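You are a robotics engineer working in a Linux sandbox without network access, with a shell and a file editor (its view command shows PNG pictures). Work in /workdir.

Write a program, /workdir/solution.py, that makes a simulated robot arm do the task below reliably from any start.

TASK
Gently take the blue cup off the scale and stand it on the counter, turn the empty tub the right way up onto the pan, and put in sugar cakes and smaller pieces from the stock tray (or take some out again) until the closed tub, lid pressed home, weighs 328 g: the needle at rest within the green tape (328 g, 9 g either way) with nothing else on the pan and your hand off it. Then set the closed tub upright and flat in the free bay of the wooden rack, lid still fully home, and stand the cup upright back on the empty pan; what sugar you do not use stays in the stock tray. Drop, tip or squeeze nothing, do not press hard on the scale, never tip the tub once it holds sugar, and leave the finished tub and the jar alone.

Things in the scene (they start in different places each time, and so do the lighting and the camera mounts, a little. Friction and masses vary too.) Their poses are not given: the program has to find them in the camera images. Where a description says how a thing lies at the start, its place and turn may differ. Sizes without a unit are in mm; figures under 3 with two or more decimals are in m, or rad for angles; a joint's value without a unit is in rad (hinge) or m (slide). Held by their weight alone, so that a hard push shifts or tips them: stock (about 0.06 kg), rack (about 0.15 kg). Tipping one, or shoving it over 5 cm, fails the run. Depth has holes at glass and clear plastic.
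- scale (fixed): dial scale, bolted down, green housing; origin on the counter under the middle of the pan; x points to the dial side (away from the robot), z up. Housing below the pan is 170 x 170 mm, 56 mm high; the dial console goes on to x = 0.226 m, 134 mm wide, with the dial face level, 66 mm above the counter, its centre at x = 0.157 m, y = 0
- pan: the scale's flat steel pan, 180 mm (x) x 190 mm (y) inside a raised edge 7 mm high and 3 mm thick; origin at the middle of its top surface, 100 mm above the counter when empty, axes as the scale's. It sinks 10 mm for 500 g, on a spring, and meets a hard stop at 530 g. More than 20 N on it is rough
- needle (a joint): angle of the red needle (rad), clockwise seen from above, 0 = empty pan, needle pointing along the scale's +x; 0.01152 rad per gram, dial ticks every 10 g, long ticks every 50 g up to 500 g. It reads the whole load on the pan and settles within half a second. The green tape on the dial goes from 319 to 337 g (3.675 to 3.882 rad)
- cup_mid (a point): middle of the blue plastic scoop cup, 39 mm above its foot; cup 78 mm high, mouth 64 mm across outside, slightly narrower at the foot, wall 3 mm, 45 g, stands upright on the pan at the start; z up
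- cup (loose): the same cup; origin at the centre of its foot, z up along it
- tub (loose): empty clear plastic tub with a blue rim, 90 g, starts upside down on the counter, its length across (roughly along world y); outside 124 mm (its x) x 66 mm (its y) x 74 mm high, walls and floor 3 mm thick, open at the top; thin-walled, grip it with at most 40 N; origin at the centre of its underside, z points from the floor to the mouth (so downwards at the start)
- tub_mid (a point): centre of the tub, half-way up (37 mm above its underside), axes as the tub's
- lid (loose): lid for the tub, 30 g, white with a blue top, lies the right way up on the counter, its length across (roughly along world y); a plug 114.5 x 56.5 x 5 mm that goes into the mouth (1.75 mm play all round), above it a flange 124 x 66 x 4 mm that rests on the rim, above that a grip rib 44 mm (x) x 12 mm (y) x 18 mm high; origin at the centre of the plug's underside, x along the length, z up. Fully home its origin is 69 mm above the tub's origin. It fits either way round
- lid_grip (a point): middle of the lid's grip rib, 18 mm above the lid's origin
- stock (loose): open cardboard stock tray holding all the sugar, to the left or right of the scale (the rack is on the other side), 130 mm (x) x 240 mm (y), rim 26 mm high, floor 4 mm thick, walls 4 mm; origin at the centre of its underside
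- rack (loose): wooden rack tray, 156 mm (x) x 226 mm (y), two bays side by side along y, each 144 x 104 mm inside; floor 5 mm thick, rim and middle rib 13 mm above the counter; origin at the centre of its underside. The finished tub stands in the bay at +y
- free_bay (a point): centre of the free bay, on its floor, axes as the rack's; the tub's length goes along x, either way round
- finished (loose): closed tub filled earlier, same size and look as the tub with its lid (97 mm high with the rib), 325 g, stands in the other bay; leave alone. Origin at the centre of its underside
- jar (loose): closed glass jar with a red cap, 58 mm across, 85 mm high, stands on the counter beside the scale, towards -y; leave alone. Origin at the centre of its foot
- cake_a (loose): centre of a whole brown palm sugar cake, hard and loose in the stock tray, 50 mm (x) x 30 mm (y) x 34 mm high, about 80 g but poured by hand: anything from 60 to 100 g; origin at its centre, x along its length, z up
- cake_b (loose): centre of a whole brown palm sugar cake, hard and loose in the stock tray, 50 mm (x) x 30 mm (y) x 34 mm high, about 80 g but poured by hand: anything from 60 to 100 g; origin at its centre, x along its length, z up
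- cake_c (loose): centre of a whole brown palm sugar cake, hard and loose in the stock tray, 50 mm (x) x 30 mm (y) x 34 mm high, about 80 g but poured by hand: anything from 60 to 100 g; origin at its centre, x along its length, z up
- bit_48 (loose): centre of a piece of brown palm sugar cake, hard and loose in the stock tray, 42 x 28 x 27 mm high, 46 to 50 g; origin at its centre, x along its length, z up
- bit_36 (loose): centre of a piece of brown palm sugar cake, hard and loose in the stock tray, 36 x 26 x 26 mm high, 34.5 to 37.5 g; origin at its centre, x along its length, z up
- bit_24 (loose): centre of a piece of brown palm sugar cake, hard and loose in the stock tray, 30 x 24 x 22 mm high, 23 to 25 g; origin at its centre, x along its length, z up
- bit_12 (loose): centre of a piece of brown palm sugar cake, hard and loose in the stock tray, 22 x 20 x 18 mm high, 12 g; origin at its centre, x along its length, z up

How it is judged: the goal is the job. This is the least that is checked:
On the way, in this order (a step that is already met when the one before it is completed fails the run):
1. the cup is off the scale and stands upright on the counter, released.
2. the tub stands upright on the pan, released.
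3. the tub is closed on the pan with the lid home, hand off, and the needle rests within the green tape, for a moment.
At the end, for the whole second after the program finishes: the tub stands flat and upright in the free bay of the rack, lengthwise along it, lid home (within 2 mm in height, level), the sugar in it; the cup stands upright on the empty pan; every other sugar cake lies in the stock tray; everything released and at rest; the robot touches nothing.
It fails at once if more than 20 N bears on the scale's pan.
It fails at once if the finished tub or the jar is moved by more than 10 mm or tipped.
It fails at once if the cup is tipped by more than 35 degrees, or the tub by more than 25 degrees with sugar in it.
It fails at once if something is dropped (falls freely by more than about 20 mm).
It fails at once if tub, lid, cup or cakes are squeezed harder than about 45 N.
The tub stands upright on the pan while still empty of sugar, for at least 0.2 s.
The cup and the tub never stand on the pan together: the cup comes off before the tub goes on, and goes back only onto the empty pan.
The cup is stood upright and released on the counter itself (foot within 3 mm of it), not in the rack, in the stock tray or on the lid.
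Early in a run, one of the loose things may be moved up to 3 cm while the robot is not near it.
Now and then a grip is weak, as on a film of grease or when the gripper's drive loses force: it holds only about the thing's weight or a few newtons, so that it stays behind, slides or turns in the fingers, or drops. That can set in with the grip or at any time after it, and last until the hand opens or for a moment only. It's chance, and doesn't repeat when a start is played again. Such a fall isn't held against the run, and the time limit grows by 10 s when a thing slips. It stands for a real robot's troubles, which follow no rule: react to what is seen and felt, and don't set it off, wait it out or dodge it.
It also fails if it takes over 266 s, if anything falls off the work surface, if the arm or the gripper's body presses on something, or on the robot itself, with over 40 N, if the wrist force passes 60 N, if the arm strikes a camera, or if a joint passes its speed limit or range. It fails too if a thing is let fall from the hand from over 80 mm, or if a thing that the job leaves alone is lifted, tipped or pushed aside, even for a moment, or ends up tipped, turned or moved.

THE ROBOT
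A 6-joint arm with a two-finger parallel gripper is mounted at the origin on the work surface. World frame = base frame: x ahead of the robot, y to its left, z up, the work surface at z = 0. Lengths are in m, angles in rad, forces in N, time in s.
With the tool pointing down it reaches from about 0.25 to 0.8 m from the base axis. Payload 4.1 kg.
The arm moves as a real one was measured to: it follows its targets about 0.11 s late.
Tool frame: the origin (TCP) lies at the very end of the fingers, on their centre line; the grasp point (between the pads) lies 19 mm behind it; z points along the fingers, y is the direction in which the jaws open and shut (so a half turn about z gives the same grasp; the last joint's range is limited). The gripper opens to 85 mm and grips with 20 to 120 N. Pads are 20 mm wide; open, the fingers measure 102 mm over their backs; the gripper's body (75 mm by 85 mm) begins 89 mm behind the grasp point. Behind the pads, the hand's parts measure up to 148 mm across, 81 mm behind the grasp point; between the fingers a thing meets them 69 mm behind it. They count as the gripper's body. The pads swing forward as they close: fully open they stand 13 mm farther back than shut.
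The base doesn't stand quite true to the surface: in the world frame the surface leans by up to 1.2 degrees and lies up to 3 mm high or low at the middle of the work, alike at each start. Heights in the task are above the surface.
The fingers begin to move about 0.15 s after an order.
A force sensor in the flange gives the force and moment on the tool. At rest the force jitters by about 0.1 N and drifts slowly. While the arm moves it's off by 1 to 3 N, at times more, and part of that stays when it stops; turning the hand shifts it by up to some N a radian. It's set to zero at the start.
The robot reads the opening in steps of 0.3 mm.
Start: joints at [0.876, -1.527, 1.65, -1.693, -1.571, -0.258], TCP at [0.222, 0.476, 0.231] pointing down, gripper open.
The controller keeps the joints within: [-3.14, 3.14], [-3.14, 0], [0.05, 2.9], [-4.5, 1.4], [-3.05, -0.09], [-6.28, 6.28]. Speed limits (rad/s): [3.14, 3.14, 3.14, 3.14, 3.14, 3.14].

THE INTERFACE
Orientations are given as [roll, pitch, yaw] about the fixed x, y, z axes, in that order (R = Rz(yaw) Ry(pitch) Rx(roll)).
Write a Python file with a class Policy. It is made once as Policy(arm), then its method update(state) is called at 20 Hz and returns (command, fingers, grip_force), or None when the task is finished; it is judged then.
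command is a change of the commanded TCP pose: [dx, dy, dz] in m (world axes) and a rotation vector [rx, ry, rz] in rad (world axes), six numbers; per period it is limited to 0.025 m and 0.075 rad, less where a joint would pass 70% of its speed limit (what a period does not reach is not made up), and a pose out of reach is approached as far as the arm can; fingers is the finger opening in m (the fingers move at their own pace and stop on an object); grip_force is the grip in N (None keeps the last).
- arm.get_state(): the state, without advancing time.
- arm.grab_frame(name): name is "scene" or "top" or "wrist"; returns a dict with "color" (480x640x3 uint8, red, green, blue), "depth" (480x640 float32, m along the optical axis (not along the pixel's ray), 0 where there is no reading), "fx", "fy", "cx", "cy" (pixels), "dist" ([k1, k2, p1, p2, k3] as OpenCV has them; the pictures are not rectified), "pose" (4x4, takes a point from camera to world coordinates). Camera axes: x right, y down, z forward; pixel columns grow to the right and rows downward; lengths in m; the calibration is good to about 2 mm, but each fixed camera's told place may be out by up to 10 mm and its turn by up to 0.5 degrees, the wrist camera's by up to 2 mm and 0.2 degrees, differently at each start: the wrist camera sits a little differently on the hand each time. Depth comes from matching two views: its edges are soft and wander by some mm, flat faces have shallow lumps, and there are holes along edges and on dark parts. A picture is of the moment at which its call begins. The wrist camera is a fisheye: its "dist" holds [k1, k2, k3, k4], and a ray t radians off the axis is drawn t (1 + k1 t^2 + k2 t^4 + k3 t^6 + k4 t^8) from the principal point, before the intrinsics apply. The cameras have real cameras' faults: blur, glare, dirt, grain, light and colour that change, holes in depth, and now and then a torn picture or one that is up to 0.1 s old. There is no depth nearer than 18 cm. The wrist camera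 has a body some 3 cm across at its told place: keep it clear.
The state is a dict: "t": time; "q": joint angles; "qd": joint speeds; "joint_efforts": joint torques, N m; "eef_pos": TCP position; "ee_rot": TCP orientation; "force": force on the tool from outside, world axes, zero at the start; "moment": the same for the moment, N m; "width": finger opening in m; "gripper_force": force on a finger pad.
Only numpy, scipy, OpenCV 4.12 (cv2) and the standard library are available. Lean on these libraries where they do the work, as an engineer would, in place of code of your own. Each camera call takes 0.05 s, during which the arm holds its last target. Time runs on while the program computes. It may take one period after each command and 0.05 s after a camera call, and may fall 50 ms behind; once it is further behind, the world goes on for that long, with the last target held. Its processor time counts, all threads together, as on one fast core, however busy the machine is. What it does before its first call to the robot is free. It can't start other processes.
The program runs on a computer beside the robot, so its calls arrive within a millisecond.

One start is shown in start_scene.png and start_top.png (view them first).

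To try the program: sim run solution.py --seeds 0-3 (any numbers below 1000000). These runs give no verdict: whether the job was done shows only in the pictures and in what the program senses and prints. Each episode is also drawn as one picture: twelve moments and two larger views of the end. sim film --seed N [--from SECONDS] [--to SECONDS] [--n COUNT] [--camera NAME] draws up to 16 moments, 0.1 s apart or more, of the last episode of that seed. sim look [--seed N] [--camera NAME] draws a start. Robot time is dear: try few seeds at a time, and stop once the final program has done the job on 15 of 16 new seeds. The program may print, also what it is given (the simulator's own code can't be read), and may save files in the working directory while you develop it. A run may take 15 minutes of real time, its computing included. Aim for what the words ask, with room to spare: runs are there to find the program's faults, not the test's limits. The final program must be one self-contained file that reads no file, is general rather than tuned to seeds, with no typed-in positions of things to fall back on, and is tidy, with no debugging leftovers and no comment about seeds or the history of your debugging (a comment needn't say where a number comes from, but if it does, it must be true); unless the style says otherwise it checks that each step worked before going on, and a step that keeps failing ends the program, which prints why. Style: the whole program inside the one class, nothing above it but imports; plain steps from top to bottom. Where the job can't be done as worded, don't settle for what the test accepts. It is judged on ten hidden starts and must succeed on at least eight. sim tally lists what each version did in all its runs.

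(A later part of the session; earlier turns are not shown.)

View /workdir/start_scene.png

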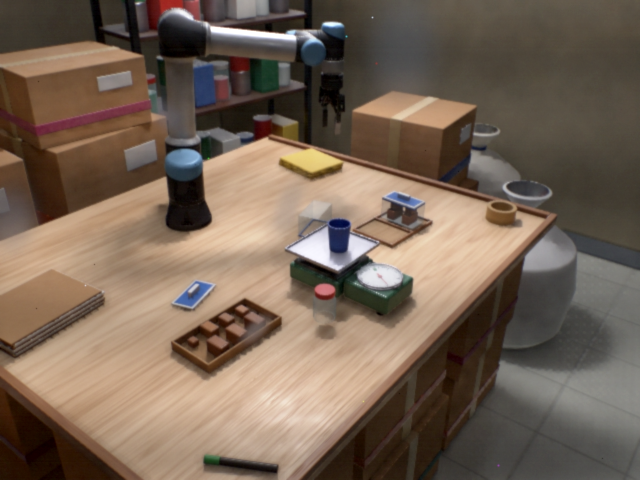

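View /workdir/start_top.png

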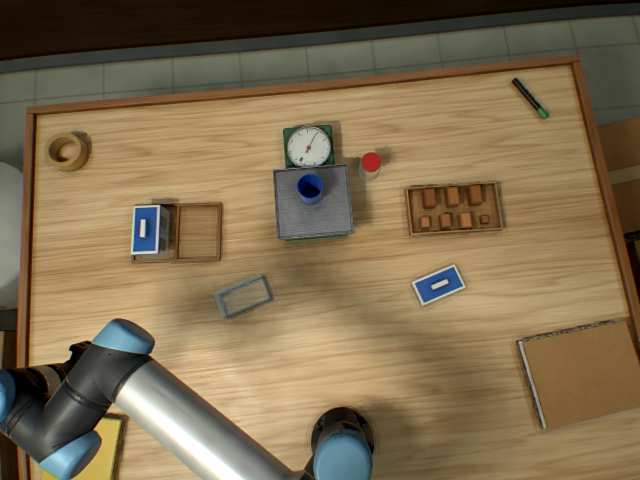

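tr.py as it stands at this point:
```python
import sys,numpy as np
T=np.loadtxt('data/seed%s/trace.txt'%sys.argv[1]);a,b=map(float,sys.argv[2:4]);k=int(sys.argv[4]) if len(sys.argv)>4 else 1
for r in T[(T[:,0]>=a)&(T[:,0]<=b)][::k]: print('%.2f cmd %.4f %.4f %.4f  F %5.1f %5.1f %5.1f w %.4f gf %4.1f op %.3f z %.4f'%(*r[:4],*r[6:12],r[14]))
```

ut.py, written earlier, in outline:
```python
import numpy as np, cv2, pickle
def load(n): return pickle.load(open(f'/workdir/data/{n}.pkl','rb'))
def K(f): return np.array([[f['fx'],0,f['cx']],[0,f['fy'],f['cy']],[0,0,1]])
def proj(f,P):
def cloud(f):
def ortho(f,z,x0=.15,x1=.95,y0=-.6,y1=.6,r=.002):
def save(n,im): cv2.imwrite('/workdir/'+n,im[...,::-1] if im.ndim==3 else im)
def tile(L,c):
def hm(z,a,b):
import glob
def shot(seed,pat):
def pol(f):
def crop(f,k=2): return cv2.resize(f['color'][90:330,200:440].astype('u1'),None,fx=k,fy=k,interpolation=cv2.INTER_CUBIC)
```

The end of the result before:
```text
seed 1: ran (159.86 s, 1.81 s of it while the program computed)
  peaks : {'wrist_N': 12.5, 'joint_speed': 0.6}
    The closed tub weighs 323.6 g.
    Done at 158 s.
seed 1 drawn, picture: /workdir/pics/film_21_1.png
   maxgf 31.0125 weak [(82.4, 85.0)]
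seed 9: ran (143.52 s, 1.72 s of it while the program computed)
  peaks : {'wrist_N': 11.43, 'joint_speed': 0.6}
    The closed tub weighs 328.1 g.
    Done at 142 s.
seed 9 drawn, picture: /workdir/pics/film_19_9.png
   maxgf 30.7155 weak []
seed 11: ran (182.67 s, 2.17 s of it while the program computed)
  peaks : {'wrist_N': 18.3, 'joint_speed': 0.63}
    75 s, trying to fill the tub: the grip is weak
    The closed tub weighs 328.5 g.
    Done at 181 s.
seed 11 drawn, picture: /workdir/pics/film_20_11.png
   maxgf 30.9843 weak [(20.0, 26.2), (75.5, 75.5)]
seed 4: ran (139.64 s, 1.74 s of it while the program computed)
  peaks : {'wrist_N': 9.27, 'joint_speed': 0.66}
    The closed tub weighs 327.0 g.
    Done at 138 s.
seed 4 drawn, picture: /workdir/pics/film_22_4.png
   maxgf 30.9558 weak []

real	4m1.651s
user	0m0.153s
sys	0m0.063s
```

```bash
cd /workdir; python3 tr.py 1 78.5 85.4 5; echo; python3 tr.py 11 19.7 26.5 6; echo; python3 tr.py 11 75 77.4 2; grep -hE 'find_cup' logs/{1,9,11,4}.log; for s in 1 9 11 4; do echo; grep -E 'read_needle| weigh ' logs/$s.log | awk '$2=="weigh"{print "  =>",$4;next}{printf "%s %s | ",$4,$5}'; done;  grep -hE 'check_closed|find_rim|find_rack|find_stock' logs/{1,9,11,4}.log | awk '{print $2,$3,($2=="check_closed"?$4:"")}' | sort | uniq | tr '\n' ';'; python3 -c "
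from ut import *
cv2.imwrite('a.png',tile([cv2.imread(sorted(glob.glob('pics/film_*_%d.png'%s),key=lambda n:int(n.split('_')[1]))[-1])[675:,600:] for s in (1,9,11,4)],2))"
```

View /workdir/a.png

```text
78.50 cmd 0.5356 -0.2628 0.0272  F  -4.4   0.1  -0.6 w 0.0288 gf 20.4 op 0.015 z 0.0193
78.75 cmd 0.5356 -0.2628 0.0273  F  -4.0   0.5  -1.0 w 0.0288 gf 20.4 op 0.015 z 0.0254
79.00 cmd 0.5356 -0.2628 0.0688  F  -4.1  -0.3  -2.9 w 0.0288 gf 20.4 op 0.015 z 0.0339
79.25 cmd 0.5356 -0.2628 0.1558  F  -4.1   0.4  -1.2 w 0.0288 gf 20.4 op 0.015 z 0.0993
79.50 cmd 0.5357 -0.2574 0.2095  F  -4.4  -0.1   1.3 w 0.0288 gf 20.4 op 0.015 z 0.1809
79.75 cmd 0.5364 -0.2060 0.2108  F  -3.9  -1.8   0.1 w 0.0288 gf 20.4 op 0.015 z 0.2083
80.00 cmd 0.5376 -0.1137 0.2108  F  -4.3  -0.3   0.1 w 0.0288 gf 20.4 op 0.015 z 0.2085
80.25 cmd 0.5389 -0.0063 0.2108  F  -4.2  -0.1  -0.5 w 0.0288 gf 20.4 op 0.015 z 0.2079
80.50 cmd 0.5401 0.0862 0.2108  F  -3.3   1.2  -0.3 w 0.0288 gf 20.4 op 0.015 z 0.2074
80.75 cmd 0.5408 0.1378 0.2098  F  -5.2   1.1   0.1 w 0.0288 gf 20.4 op 0.015 z 0.2069
81.00 cmd 0.5409 0.1434 0.1894  F  -3.7  -0.1  -0.2 w 0.0288 gf 20.4 op 0.015 z 0.1972
81.25 cmd 0.5409 0.1434 0.1893  F  -4.3  -1.1   0.6 w 0.0288 gf 20.4 op 0.015 z 0.1853
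81.50 cmd 0.5409 0.1434 0.1843  F  -4.5  -0.1   0.1 w 0.0288 gf 20.4 op 0.015 z 0.1838
81.75 cmd 0.5409 0.1434 0.1781  F  -3.7   0.3   0.3 w 0.0288 gf 20.4 op 0.015 z 0.1778
82.00 cmd 0.5409 0.1434 0.1719  F  -4.1  -0.5  -0.2 w 0.0288 gf 20.4 op 0.015 z 0.1716
82.25 cmd 0.5409 0.1434 0.1657  F  -4.2  -0.0   0.0 w 0.0288 gf 20.4 op 0.015 z 0.1654
82.50 cmd 0.5409 0.1434 0.1594  F  -3.2  -0.0   0.3 w 0.0296 gf  8.1 op 0.015 z 0.1591
82.75 cmd 0.5409 0.1434 0.1532  F  -3.5   0.4   1.2 w 0.0296 gf  9.2 op 0.015 z 0.1529
83.00 cmd 0.5409 0.1434 0.1470  F  -3.4  -0.2  -0.9 w 0.0296 gf  9.3 op 0.015 z 0.1467
83.25 cmd 0.5409 0.1434 0.1408  F  -2.8   0.4  -0.1 w 0.0296 gf  9.3 op 0.015 z 0.1405
83.50 cmd 0.5409 0.1434 0.1346  F  -4.4  -0.3  -0.7 w 0.0296 gf  9.3 op 0.015 z 0.1343
83.75 cmd 0.5409 0.1434 0.1284  F  -3.6   0.1   0.3 w 0.0296 gf  9.3 op 0.015 z 0.1280
84.00 cmd 0.5409 0.1434 0.1221  F  -3.9  -0.5   0.5 w 0.0296 gf  9.3 op 0.015 z 0.1218
84.25 cmd 0.5409 0.1434 0.1159  F  -4.0   0.1   0.4 w 0.0296 gf  9.3 op 0.015 z 0.1156
84.50 cmd 0.5409 0.1434 0.1147  F  -4.5  -0.2  -0.2 w 0.0296 gf  9.3 op 0.015 z 0.1107
84.75 cmd 0.5409 0.1434 0.1140  F  -4.3  -0.5   0.1 w 0.0296 gf  9.3 op 0.015 z 0.1105
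85.00 cmd 0.5409 0.1434 0.1127  F  -4.2   0.1   0.7 w 0.0296 gf  9.4 op 0.015 z 0.1093
85.25 cmd 0.5409 0.1434 0.1127  F  -4.1   0.0   1.0 w 0.0296 gf  9.4 op 0.034 z 0.1086

19.71 cmd 0.5230 0.0568 0.1421  F  -1.7   1.0   1.1 w 0.0609 gf 24.9 op 0.049 z 0.1382
20.01 cmd 0.5230 0.0568 0.1501  F  -1.3   1.0   0.1 w 0.0614 gf  8.8 op 0.049 z 0.1420
20.31 cmd 0.5230 0.0568 0.1559  F  -1.4   1.5  -1.7 w 0.0614 gf  8.7 op 0.049 z 0.1462
20.61 cmd 0.5188 0.0469 0.1850  F  -2.1   0.7   0.1 w 0.0614 gf  8.5 op 0.049 z 0.1712
20.91 cmd 0.4933 -0.0123 0.1850  F  -0.9   2.2  -0.7 w 0.0614 gf  8.5 op 0.049 z 0.1811
21.21 cmd 0.4501 -0.1126 0.1850  F  -0.7   2.1   0.9 w 0.0614 gf  8.5 op 0.049 z 0.1815
21.51 cmd 0.3988 -0.2318 0.1850  F  -1.7   0.2  -0.8 w 0.0614 gf  8.5 op 0.049 z 0.1818
21.81 cmd 0.3508 -0.3434 0.1850  F  -2.4   0.8   0.0 w 0.0614 gf  8.5 op 0.049 z 0.1821
22.11 cmd 0.3166 -0.4226 0.1850  F  -2.4   0.4   0.5 w 0.0614 gf  8.5 op 0.049 z 0.1824
22.41 cmd 0.3040 -0.4520 0.1712  F  -0.8   0.9   1.0 w 0.0614 gf  8.5 op 0.049 z 0.1819
22.71 cmd 0.3040 -0.4520 0.0962  F  -2.3   0.7   0.0 w 0.0614 gf  8.5 op 0.049 z 0.1334
23.01 cmd 0.3040 -0.4520 0.0750  F  -2.1   1.1  -0.2 w 0.0614 gf  8.5 op 0.049 z 0.0754
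23.31 cmd 0.3040 -0.4520 0.0724  F  -1.3   0.8   0.4 w 0.0614 gf  8.5 op 0.049 z 0.0722
23.61 cmd 0.3040 -0.4520 0.0671  F  -1.8   1.6   0.0 w 0.0614 gf  8.5 op 0.049 z 0.0673
23.91 cmd 0.3040 -0.4520 0.0618  F  -1.8   1.2   0.3 w 0.0614 gf  8.5 op 0.049 z 0.0620
24.21 cmd 0.3040 -0.4520 0.0565  F  -1.2   1.6   0.1 w 0.0614 gf  8.5 op 0.049 z 0.0567
24.51 cmd 0.3040 -0.4520 0.0512  F  -2.0   1.0   0.8 w 0.0614 gf  8.5 op 0.049 z 0.0514
24.81 cmd 0.3040 -0.4520 0.0459  F  -1.9   0.7  -0.5 w 0.0614 gf  8.5 op 0.049 z 0.0461
25.11 cmd 0.3040 -0.4520 0.0450  F  -0.6   0.5  -0.6 w 0.0614 gf  8.5 op 0.049 z 0.0426
25.41 cmd 0.3040 -0.4520 0.0442  F  -1.1   0.4  -0.0 w 0.0614 gf  8.5 op 0.049 z 0.0423
25.71 cmd 0.3040 -0.4520 0.0431  F  -1.2   1.0   1.1 w 0.0614 gf  8.5 op 0.049 z 0.0412
26.01 cmd 0.3040 -0.4520 0.0429  F  -1.1   0.6   2.1 w 0.0614 gf  8.6 op 0.049 z 0.0401
26.31 cmd 0.3040 -0.4520 0.0426  F  -2.3   0.3   0.9 w 0.0614 gf  8.5 op 0.085 z 0.0402

75.03 cmd 0.5320 -0.3374 0.0195  F  -1.3   1.3   0.9 w 0.0419 gf  0.0 op 0.015 z 0.0186
75.12 cmd 0.5320 -0.3374 0.0195  F  -1.5   1.5   0.9 w 0.0360 gf  0.0 op 0.015 z 0.0185
75.22 cmd 0.5320 -0.3374 0.0195  F  -1.4   1.5   2.2 w 0.0288 gf 20.7 op 0.015 z 0.0186
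75.33 cmd 0.5320 -0.3374 0.0233  F  -1.2   1.0   1.0 w 0.0288 gf 20.6 op 0.015 z 0.0187
75.42 cmd 0.5320 -0.3374 0.0275  F  -1.4   1.2  -0.9 w 0.0290 gf 18.4 op 0.015 z 0.0202
75.53 cmd 0.5320 -0.3374 0.0275  F  -1.7   0.8   0.4 w 0.0283 gf 27.6 op 0.015 z 0.0244
75.62 cmd 0.5320 -0.3374 0.0275  F  -1.7   1.4   0.1 w 0.0283 gf 27.6 op 0.015 z 0.0262
75.72 cmd 0.5320 -0.3374 0.0266  F  -1.3   1.2  -0.1 w 0.0283 gf 27.6 op 0.015 z 0.0264
75.83 cmd 0.5320 -0.3374 0.0249  F  -1.8   0.9   0.1 w 0.0283 gf 27.6 op 0.015 z 0.0261
75.92 cmd 0.5320 -0.3374 0.0232  F  -1.4   1.0  -0.6 w 0.0283 gf 27.6 op 0.015 z 0.0248
76.03 cmd 0.5320 -0.3374 0.0215  F  -2.2   1.2   0.3 w 0.0283 gf 27.6 op 0.015 z 0.0231
76.12 cmd 0.5320 -0.3374 0.0246  F  -8.5   7.3  20.0 w 0.0283 gf 29.4 op 0.015 z 0.0218
76.22 cmd 0.5320 -0.3374 0.0233  F  -2.0   0.5   0.1 w 0.0283 gf 27.6 op 0.015 z 0.0222
76.33 cmd 0.5320 -0.3374 0.0233  F  -1.8   1.5   0.6 w 0.0283 gf 27.6 op 0.015 z 0.0229
76.42 cmd 0.5320 -0.3374 0.0233  F  -1.6   1.4   0.3 w 0.0283 gf 27.6 op 0.015 z 0.0224
76.53 cmd 0.5320 -0.3374 0.0233  F  -1.5   1.3   0.5 w 0.0283 gf 27.6 op 0.015 z 0.0223
76.62 cmd 0.5320 -0.3374 0.0229  F  -1.7   1.3   0.4 w 0.0283 gf 27.6 op 0.015 z 0.0223
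76.72 cmd 0.5320 -0.3374 0.0225  F  -1.6   1.5   1.4 w 0.0283 gf 27.7 op 0.015 z 0.0221
76.83 cmd 0.5321 -0.3374 0.0234  F  -3.3   3.3   5.4 w 0.0283 gf 28.1 op 0.015 z 0.0220
76.92 cmd 0.5321 -0.3374 0.0231  F  -1.8   1.1   0.1 w 0.0283 gf 27.6 op 0.015 z 0.0222
77.03 cmd 0.5321 -0.3374 0.0231  F  -1.4   0.9   0.7 w 0.0283 gf 27.7 op 0.015 z 0.0221
77.12 cmd 0.5321 -0.3374 0.0231  F  -1.5   1.4   0.9 w 0.0283 gf 27.7 op 0.015 z 0.0221
77.22 cmd 0.5321 -0.3374 0.0231  F  -1.6   1.2   1.1 w 0.0283 gf 27.7 op 0.040 z 0.0221
77.33 cmd 0.5321 -0.3374 0.0231  F  -1.8   1.1   0.9 w 0.0283 gf 27.7 op 0.040 z 0.0221
    17.8 find_cup 0.98 [0.5176 0.1333 0.     0.064  0.064  0.1771]
    28.7 find_cup 0.98 [ 0.5269 -0.4885  0.      0.064   0.064   0.078 ]
    148.4 find_cup 0.98 [ 0.5269 -0.4885  0.      0.064   0.064   0.078 ]
    158.4 find_cup 0.98 [0.5418 0.1213 0.     0.064  0.064  0.178 ]
    17.1 find_cup 0.98 [ 0.5952 -0.0785  0.      0.064   0.064   0.1771]
    26.7 find_cup 0.88 [0.6935 0.1899 0.     0.064  0.064  0.078 ]
    133.3 find_cup 0.88 [0.6937 0.1903 0.     0.064  0.064  0.078 ]
    142.1 find_cup 1.00 [ 0.593  -0.0375  0.      0.064   0.064   0.1779]
    17.1 find_cup 0.99 [0.523  0.0568 0.     0.064  0.064  0.1771]
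    28.1 find_cup 0.95 [ 0.3096 -0.4498  0.      0.064   0.064   0.078 ]
    171.3 find_cup 0.95 [ 0.3102 -0.45    0.      0.064   0.064   0.078 ]
    181.2 find_cup 0.99 [0.5237 0.0893 0.     0.064  0.064  0.178 ]
    17.1 find_cup 0.99 [0.5787 0.0621 0.     0.064  0.064  0.1771]
    26.7 find_cup 0.97 [0.6807 0.237  0.     0.064  0.064  0.078 ]
    129.2 find_cup 0.97 [0.6806 0.2372 0.     0.064  0.064  0.078 ]
    138.2 find_cup 0.99 [0.564  0.0318 0.     0.064  0.064  0.178 ]

0.95 -0.2 | 0.75 -5.4 |   => -0.17894395568873828
0.94 90.2 | 0.90 90.5 | 0.91 90.1 |   => 90.23676221671153
0.94 90.2 | 0.89 90.6 | 0.92 90.2 |   => 90.23992618713082
0.94 160.5 | 0.80 164.5 | 0.92 160.7 |   => 160.8788453381972
0.94 221.0 | 0.78 218.0 | 0.91 221.5 |   => 220.93085315545557
0.94 270.1 | 0.75 269.2 | 0.92 269.7 |   => 269.9143811978856
0.94 294.0 | 0.78 307.4 | 0.92 293.5 |   => 293.8088233253888
0.94 323.6 | 0.85 322.1 | 0.91 324.4 |   => 323.62938641286956
0.95 -0.1 | 0.75 -6.0 |   => -0.1094370705282538

0.90 -1.8 | 0.85 1.2 |   => -0.8301149522198966
0.88 93.8 | 0.91 90.1 | 0.90 89.6 |   => 90.81208545902604
0.88 94.2 | 0.91 90.1 | 0.91 89.6 |   => 90.94833855342051
0.85 182.4 | 0.84 182.2 | 0.90 181.3 |   => 181.78327772202294
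0.77 243.8 | 0.80 259.2 | 0.92 262.1 |   => 261.59405440813396
0.85 308.8 | 0.85 301.9 | 0.91 298.3 |   => 299.2669753073672
0.87 333.1 | 0.90 328.5 | 0.90 327.7 |   => 328.1119721116657
0.87 5.4 | 0.84 -5.2 |   => 5.365550695084189

0.75 -3.1 | 0.82 -4.7 | 0.95 -0.4 |   => -0.9992294955763851
0.68 86.0 | 0.91 88.4 | 0.91 90.3 |   => 89.36647046335229
0.68 86.0 | 0.91 88.5 | 0.91 90.4 |   => 89.43286899519487
0.72 86.0 | 0.91 88.5 | 0.91 90.3 |   => 89.41474849159887
0.69 440.8 | 0.86 145.9 | 0.92 151.2 |   => 151.20101593703282
0.66 213.6 | 0.77 231.9 | 0.91 229.6 |   => 229.97763436886737
0.82 279.7 | 0.81 280.5 | 0.93 276.3 |   => 277.31801491661815
0.78 299.1 | 0.84 308.3 | 0.91 299.6 |   => 299.54318050867687
0.78 331.5 | 0.89 326.8 | 0.90 329.2 |   => 328.52401201400335
0.63 10.7 | 0.82 -3.7 | 0.96 -0.3 |   => -0.6533318089168355

0.94 0.1 | 0.83 7.7 |   => 0.13947422938015122
0.93 90.5 | 0.91 88.3 | 0.90 90.0 |   => 89.68441499114459
0.92 90.6 | 0.91 88.3 | 0.91 89.8 |   => 89.65011808020671
0.93 187.0 | 0.83 190.1 | 0.89 186.6 |   => 187.29456052052947
0.92 285.1 | 0.85 290.2 | 0.91 284.5 |   => 285.6137896659135
0.92 296.9 | 0.85 290.9 | 0.91 296.6 |   => 296.7215157313393
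0.89 327.4 | 0.90 327.1 | 0.90 326.7 |   => 327.03773776262295
0.94 0.2 | 0.84 6.7 |   => 0.24011934761470097
check_closed 0.95 0.00041521418388965856;check_closed 0.95 0.0007490349560982509;check_closed 0.96 0.0008436524263644028;check_closed 0.97 0.00017433010877715112;check_closed 0.97 0.00020959491118615435;check_closed 0.97 0.0006572203600511744;check_closed 0.97 0.0006608444061282587;check_closed 0.97 0.0006789091617586182;check_closed 0.97 0.000684310655663742;check_closed 0.97 0.0007040879765942875;check_closed 0.97 0.0007054332351099346;check_closed 0.97 0.0009019545861588141;find_rack 0.82 ;find_rack 0.83 ;find_rack 0.84 ;find_rack 0.85 ;find_rim 0.76 ;find_rim 0.77 ;find_rim 0.78 ;find_rim 0.79 ;find_rim 0.80 ;find_rim 0.81 ;find_rim 0.88 ;find_rim 0.89 ;find_rim 0.90 ;find_rim 0.91 ;find_stock 0.71 ;find_stock 0.72 ;find_stock 0.73 ;find_stock 0.75 ;find_stock 0.77 ;find_stock 0.78 ;find_stock 0.79 ;find_stock 0.80 ;find_stock 0.82 ;find_stock 0.83 ;find_stock 0.84 ;find_stock 0.85 ;
```

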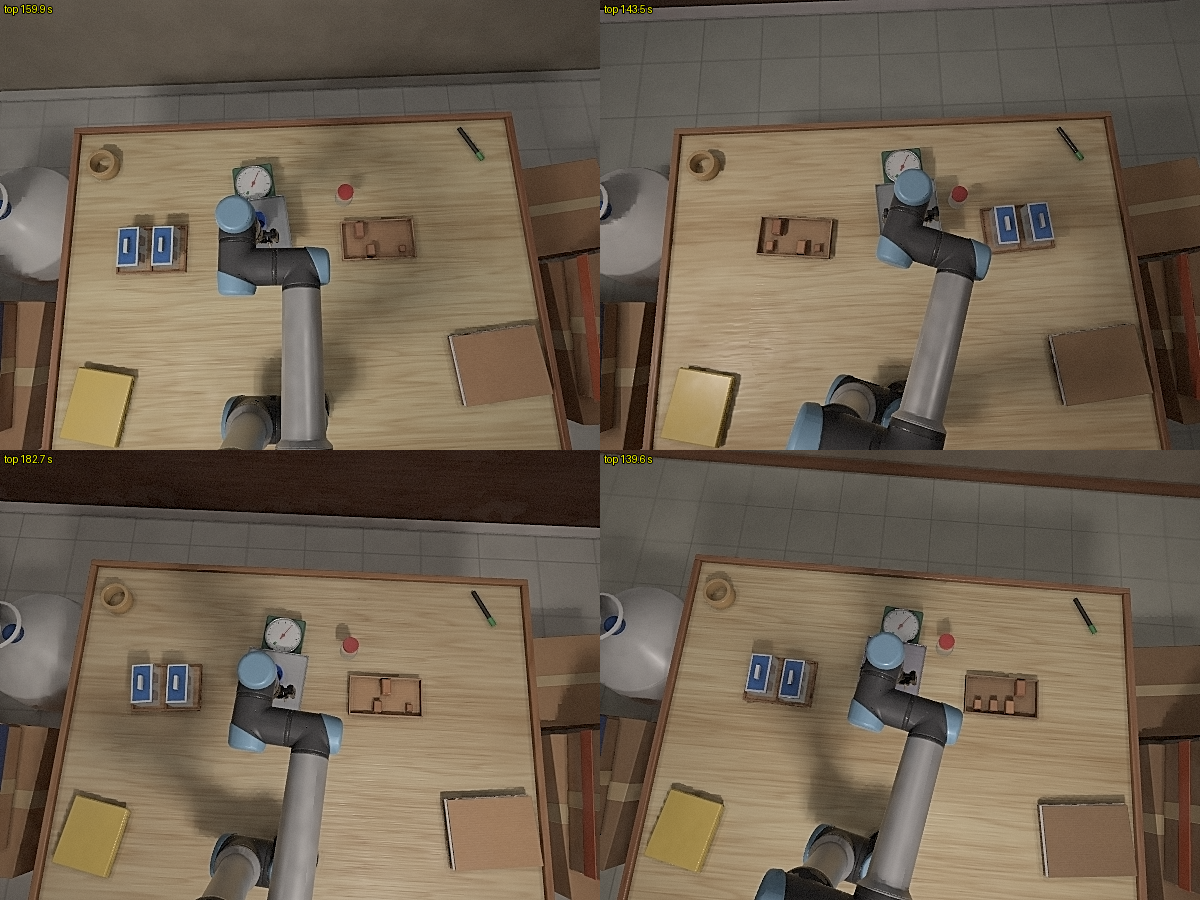

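```bash
cd /workdir; cat > nd.py <<'E'
from ut import *
import re,os
from scipy import ndimage
def data(seeds):
    D=[]
    for s in seeds:
        rs={}
        for l in open(f'logs/{s}.log'):
            w=l.split()
            if len(w)>4 and w[1]=='read_needle': rs.setdefault(w[0],[]).append((float(w[3]),float(w[4])))
        for t,r in rs.items():
            truth=max(r)[1]; truth=0 if abs(truth)<12 else 90 if abs(truth-90)<6 else truth
            for fn in glob.glob('data/seed%d/%05.1f_*'%(s,float(t))):
                f=pickle.load(open(fn,'rb'));f['color']=f['color'].astype('f4')
                if f['name']=='wrist' and np.linalg.norm(f['hand'][:2]-f['things']['pan'][:2])>.14: continue
                D.append((s,f,truth))
    return D
def read(p,f,a,r1):
    red,green,blue=cv2.split(f['color']);dial=p.things['dial']
    sc,hub=p.match_image(f,red-green,[(p.disc(.013,.068),1)],dial,.004,[0.],.001)
    ang=np.arange(0,2*np.pi,.005);rad=np.arange(.016,r1,.001)
    P=np.dstack([hub[0]+np.outer(rad,np.cos(ang)),hub[1]+np.outer(rad,np.sin(ang)),np.full((len(rad),len(ang)),.068)])
    v=p.sample(f,a*red-green,P).mean(0)
    v=ndimage.gaussian_filter1d(v,8,mode='wrap')-ndimage.gaussian_filter1d(v,30,mode='wrap')
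    i=v.argmax();snr=v[i]/(np.roll(v,-i)[80:-80].std()+.05)
    # free line
    A=ang[i]+np.arange(-.1,.101,.004);O=np.arange(-.003,.0031,.0002);R=np.r_[np.arange(-.015,-.007,.0005),np.arange(.008,r1,.001)]
    A_,O_,R_=np.meshgrid(A,O,R,indexing='ij')
    def S(d):
        P=np.stack([hub[0]+R_*np.cos(A_)-(O_+d)*np.sin(A_),hub[1]+R_*np.sin(A_)+(O_+d)*np.cos(A_),A_*0+.068],-1)
        return p.sample(f,a*red-green,P.reshape(-1,len(R),3)).mean(1).reshape(len(A),len(O))
    m=ndimage.gaussian_filter(S(0)-(S(.005)+S(-.005))/2,(1,3))
    return snr,ang[i],A[m.max(1).argmax()]
if __name__=='__main__':
  D=data([0,1,3,4,9,11])
  for a,r1 in ((.7,.046),(.35,.046),(0,.046)):
    E={}
    for s,f,t in D:
        p=pol(f);r=read(p,f,a,r1);g=lambda x:p.nearest(p.things['pan'][2]-x,3,2*np.pi)/.01152-t
        E.setdefault((f['name'],s),[]).append((r[0],g(r[1]),g(r[2])))
    print(a,r1)
    for k in sorted(E):
        e=np.array(E[k]);print('  ',k,'snr %.0f-%.0f'%(e[:,0].min(),e[:,0].max()),'polar %.1f %.1f'%(e[:,1].min(),e[:,1].max()),'line %.1f %.1f'%(e[:,2].min(),e[:,2].max()))
E
python3 nd.py
```

```text
0.7 0.046
   ('scene', 0) snr 9-15 polar -0.3 0.0 line 0.4 0.8
   ('scene', 1) snr 6-23 polar -2.4 2.6 line -2.8 3.7
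   ('scene', 3) snr 11-23 polar -1.7 -0.5 line -2.8 1.4
   ('scene', 4) snr 9-24 polar -3.5 0.8 line -3.9 1.5
   ('scene', 9) snr 7-26 polar -0.8 1.8 line -0.7 2.4
   ('scene', 11) snr 6-24 polar -2.7 1.6 line -2.0 2.1
   ('top', 0) snr 8-23 polar 1.0 1.7 line 0.4 0.7
   ('top', 1) snr 22-34 polar -1.1 0.3 line -0.4 0.3
   ('top', 3) snr 14-29 polar -1.4 -0.0 line -0.7 -0.0
   ('top', 4) snr 10-29 polar -0.5 1.8 line -0.1 0.8
   ('top', 9) snr 5-20 polar -1.2 222.0 line -0.3 228.6
   ('top', 11) snr 1-8 polar -0.6 341.7 line 0.1 334.4
   ('wrist', 0) snr 12-17 polar 0.4 0.9 line -0.5 -0.2
   ('wrist', 1) snr 12-28 polar -0.5 0.4 line -0.3 1.3
   ('wrist', 3) snr 12-26 polar -1.5 1.0 line -0.8 0.9
   ('wrist', 4) snr 14-20 polar -0.9 0.1 line -0.6 0.1
   ('wrist', 9) snr 13-25 polar -0.9 -0.2 line -0.9 0.6
   ('wrist', 11) snr 12-29 polar -0.9 1.2 line -0.4 0.6
0.35 0.046
   ('scene', 0) snr 5-8 polar 0.0 0.2 line 0.0 0.5
   ('scene', 1) snr 5-16 polar -2.9 2.6 line -2.2 3.7
   ('scene', 3) snr 6-22 polar -1.9 -0.0 line -2.6 0.9
   ('scene', 4) snr 6-19 polar -3.5 0.8 line -3.5 1.1
   ('scene', 9) snr 5-28 polar -1.3 325.9 line -0.2 332.2
   ('scene', 11) snr 5-21 polar -3.1 1.6 line -1.7 2.9
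   ('top', 0) snr 4-11 polar 1.0 1.7 line 0.3 0.7
   ('top', 1) snr 12-30 polar -1.1 1.1 line -0.5 0.8
   ('top', 3) snr 7-30 polar -1.4 0.8 line -0.7 0.5
   ('top', 4) snr 8-18 polar -0.7 2.2 line -0.1 0.8
   ('top', 9) snr 6-20 polar -80.3 89.2 line -87.2 88.9
   ('top', 11) snr 2-31 polar -0.6 342.1 line -0.5 335.5
   ('wrist', 0) snr 10-15 polar 0.4 0.9 line -0.5 -0.2
   ('wrist', 1) snr 10-28 polar -0.5 0.4 line -0.3 1.3
   ('wrist', 3) snr 9-27 polar -1.5 1.0 line -0.8 1.6
   ('wrist', 4) snr 11-22 polar -1.3 0.5 line -0.6 0.1
   ('wrist', 9) snr 10-26 polar -0.9 -0.2 line -0.9 0.6
   ('wrist', 11) snr 10-30 polar -0.9 1.2 line -0.2 0.6
0 0.046
   ('scene', 0) snr 5-6 polar 0.0 329.6 line 0.0 336.5
   ('scene', 1) snr 4-14 polar -3.5 324.7 line -1.9 332.0
   ('scene', 3) snr 5-22 polar -2.4 141.7 line -2.6 148.3
   ('scene', 4) snr 5-19 polar -2.0 138.0 line -1.0 139.0
   ('scene', 9) snr 6-30 polar -1.7 326.3 line -1.0 332.6
   ('scene', 11) snr 4-19 polar -3.1 1.2 line -1.4 2.9
   ('top', 0) snr 4-8 polar 1.0 118.9 line 0.3 112.0
   ('top', 1) snr 8-28 polar -1.1 1.6 line -0.5 1.2
   ('top', 3) snr 6-30 polar -1.9 0.8 line -0.8 0.8
   ('top', 4) snr 7-12 polar -0.7 2.2 line -0.1 1.0
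   ('top', 9) snr 5-9 polar -174.5 90.5 line -181.1 83.9
   ('top', 11) snr 0-16 polar -239.3 326.1 line -1.1 320.9
   ('wrist', 0) snr 8-11 polar 0.4 0.9 line -0.5 0.1
   ('wrist', 1) snr 9-28 polar -0.5 0.4 line -0.3 1.7
   ('wrist', 3) snr 8-28 polar -1.5 1.0 line -0.8 1.6
   ('wrist', 4) snr 10-22 polar -1.3 0.5 line -0.6 0.1
   ('wrist', 9) snr 9-27 polar -0.9 -0.2 line -0.9 0.6
   ('wrist', 11) snr 9-30 polar -0.9 1.2 line -0.2 0.6
```

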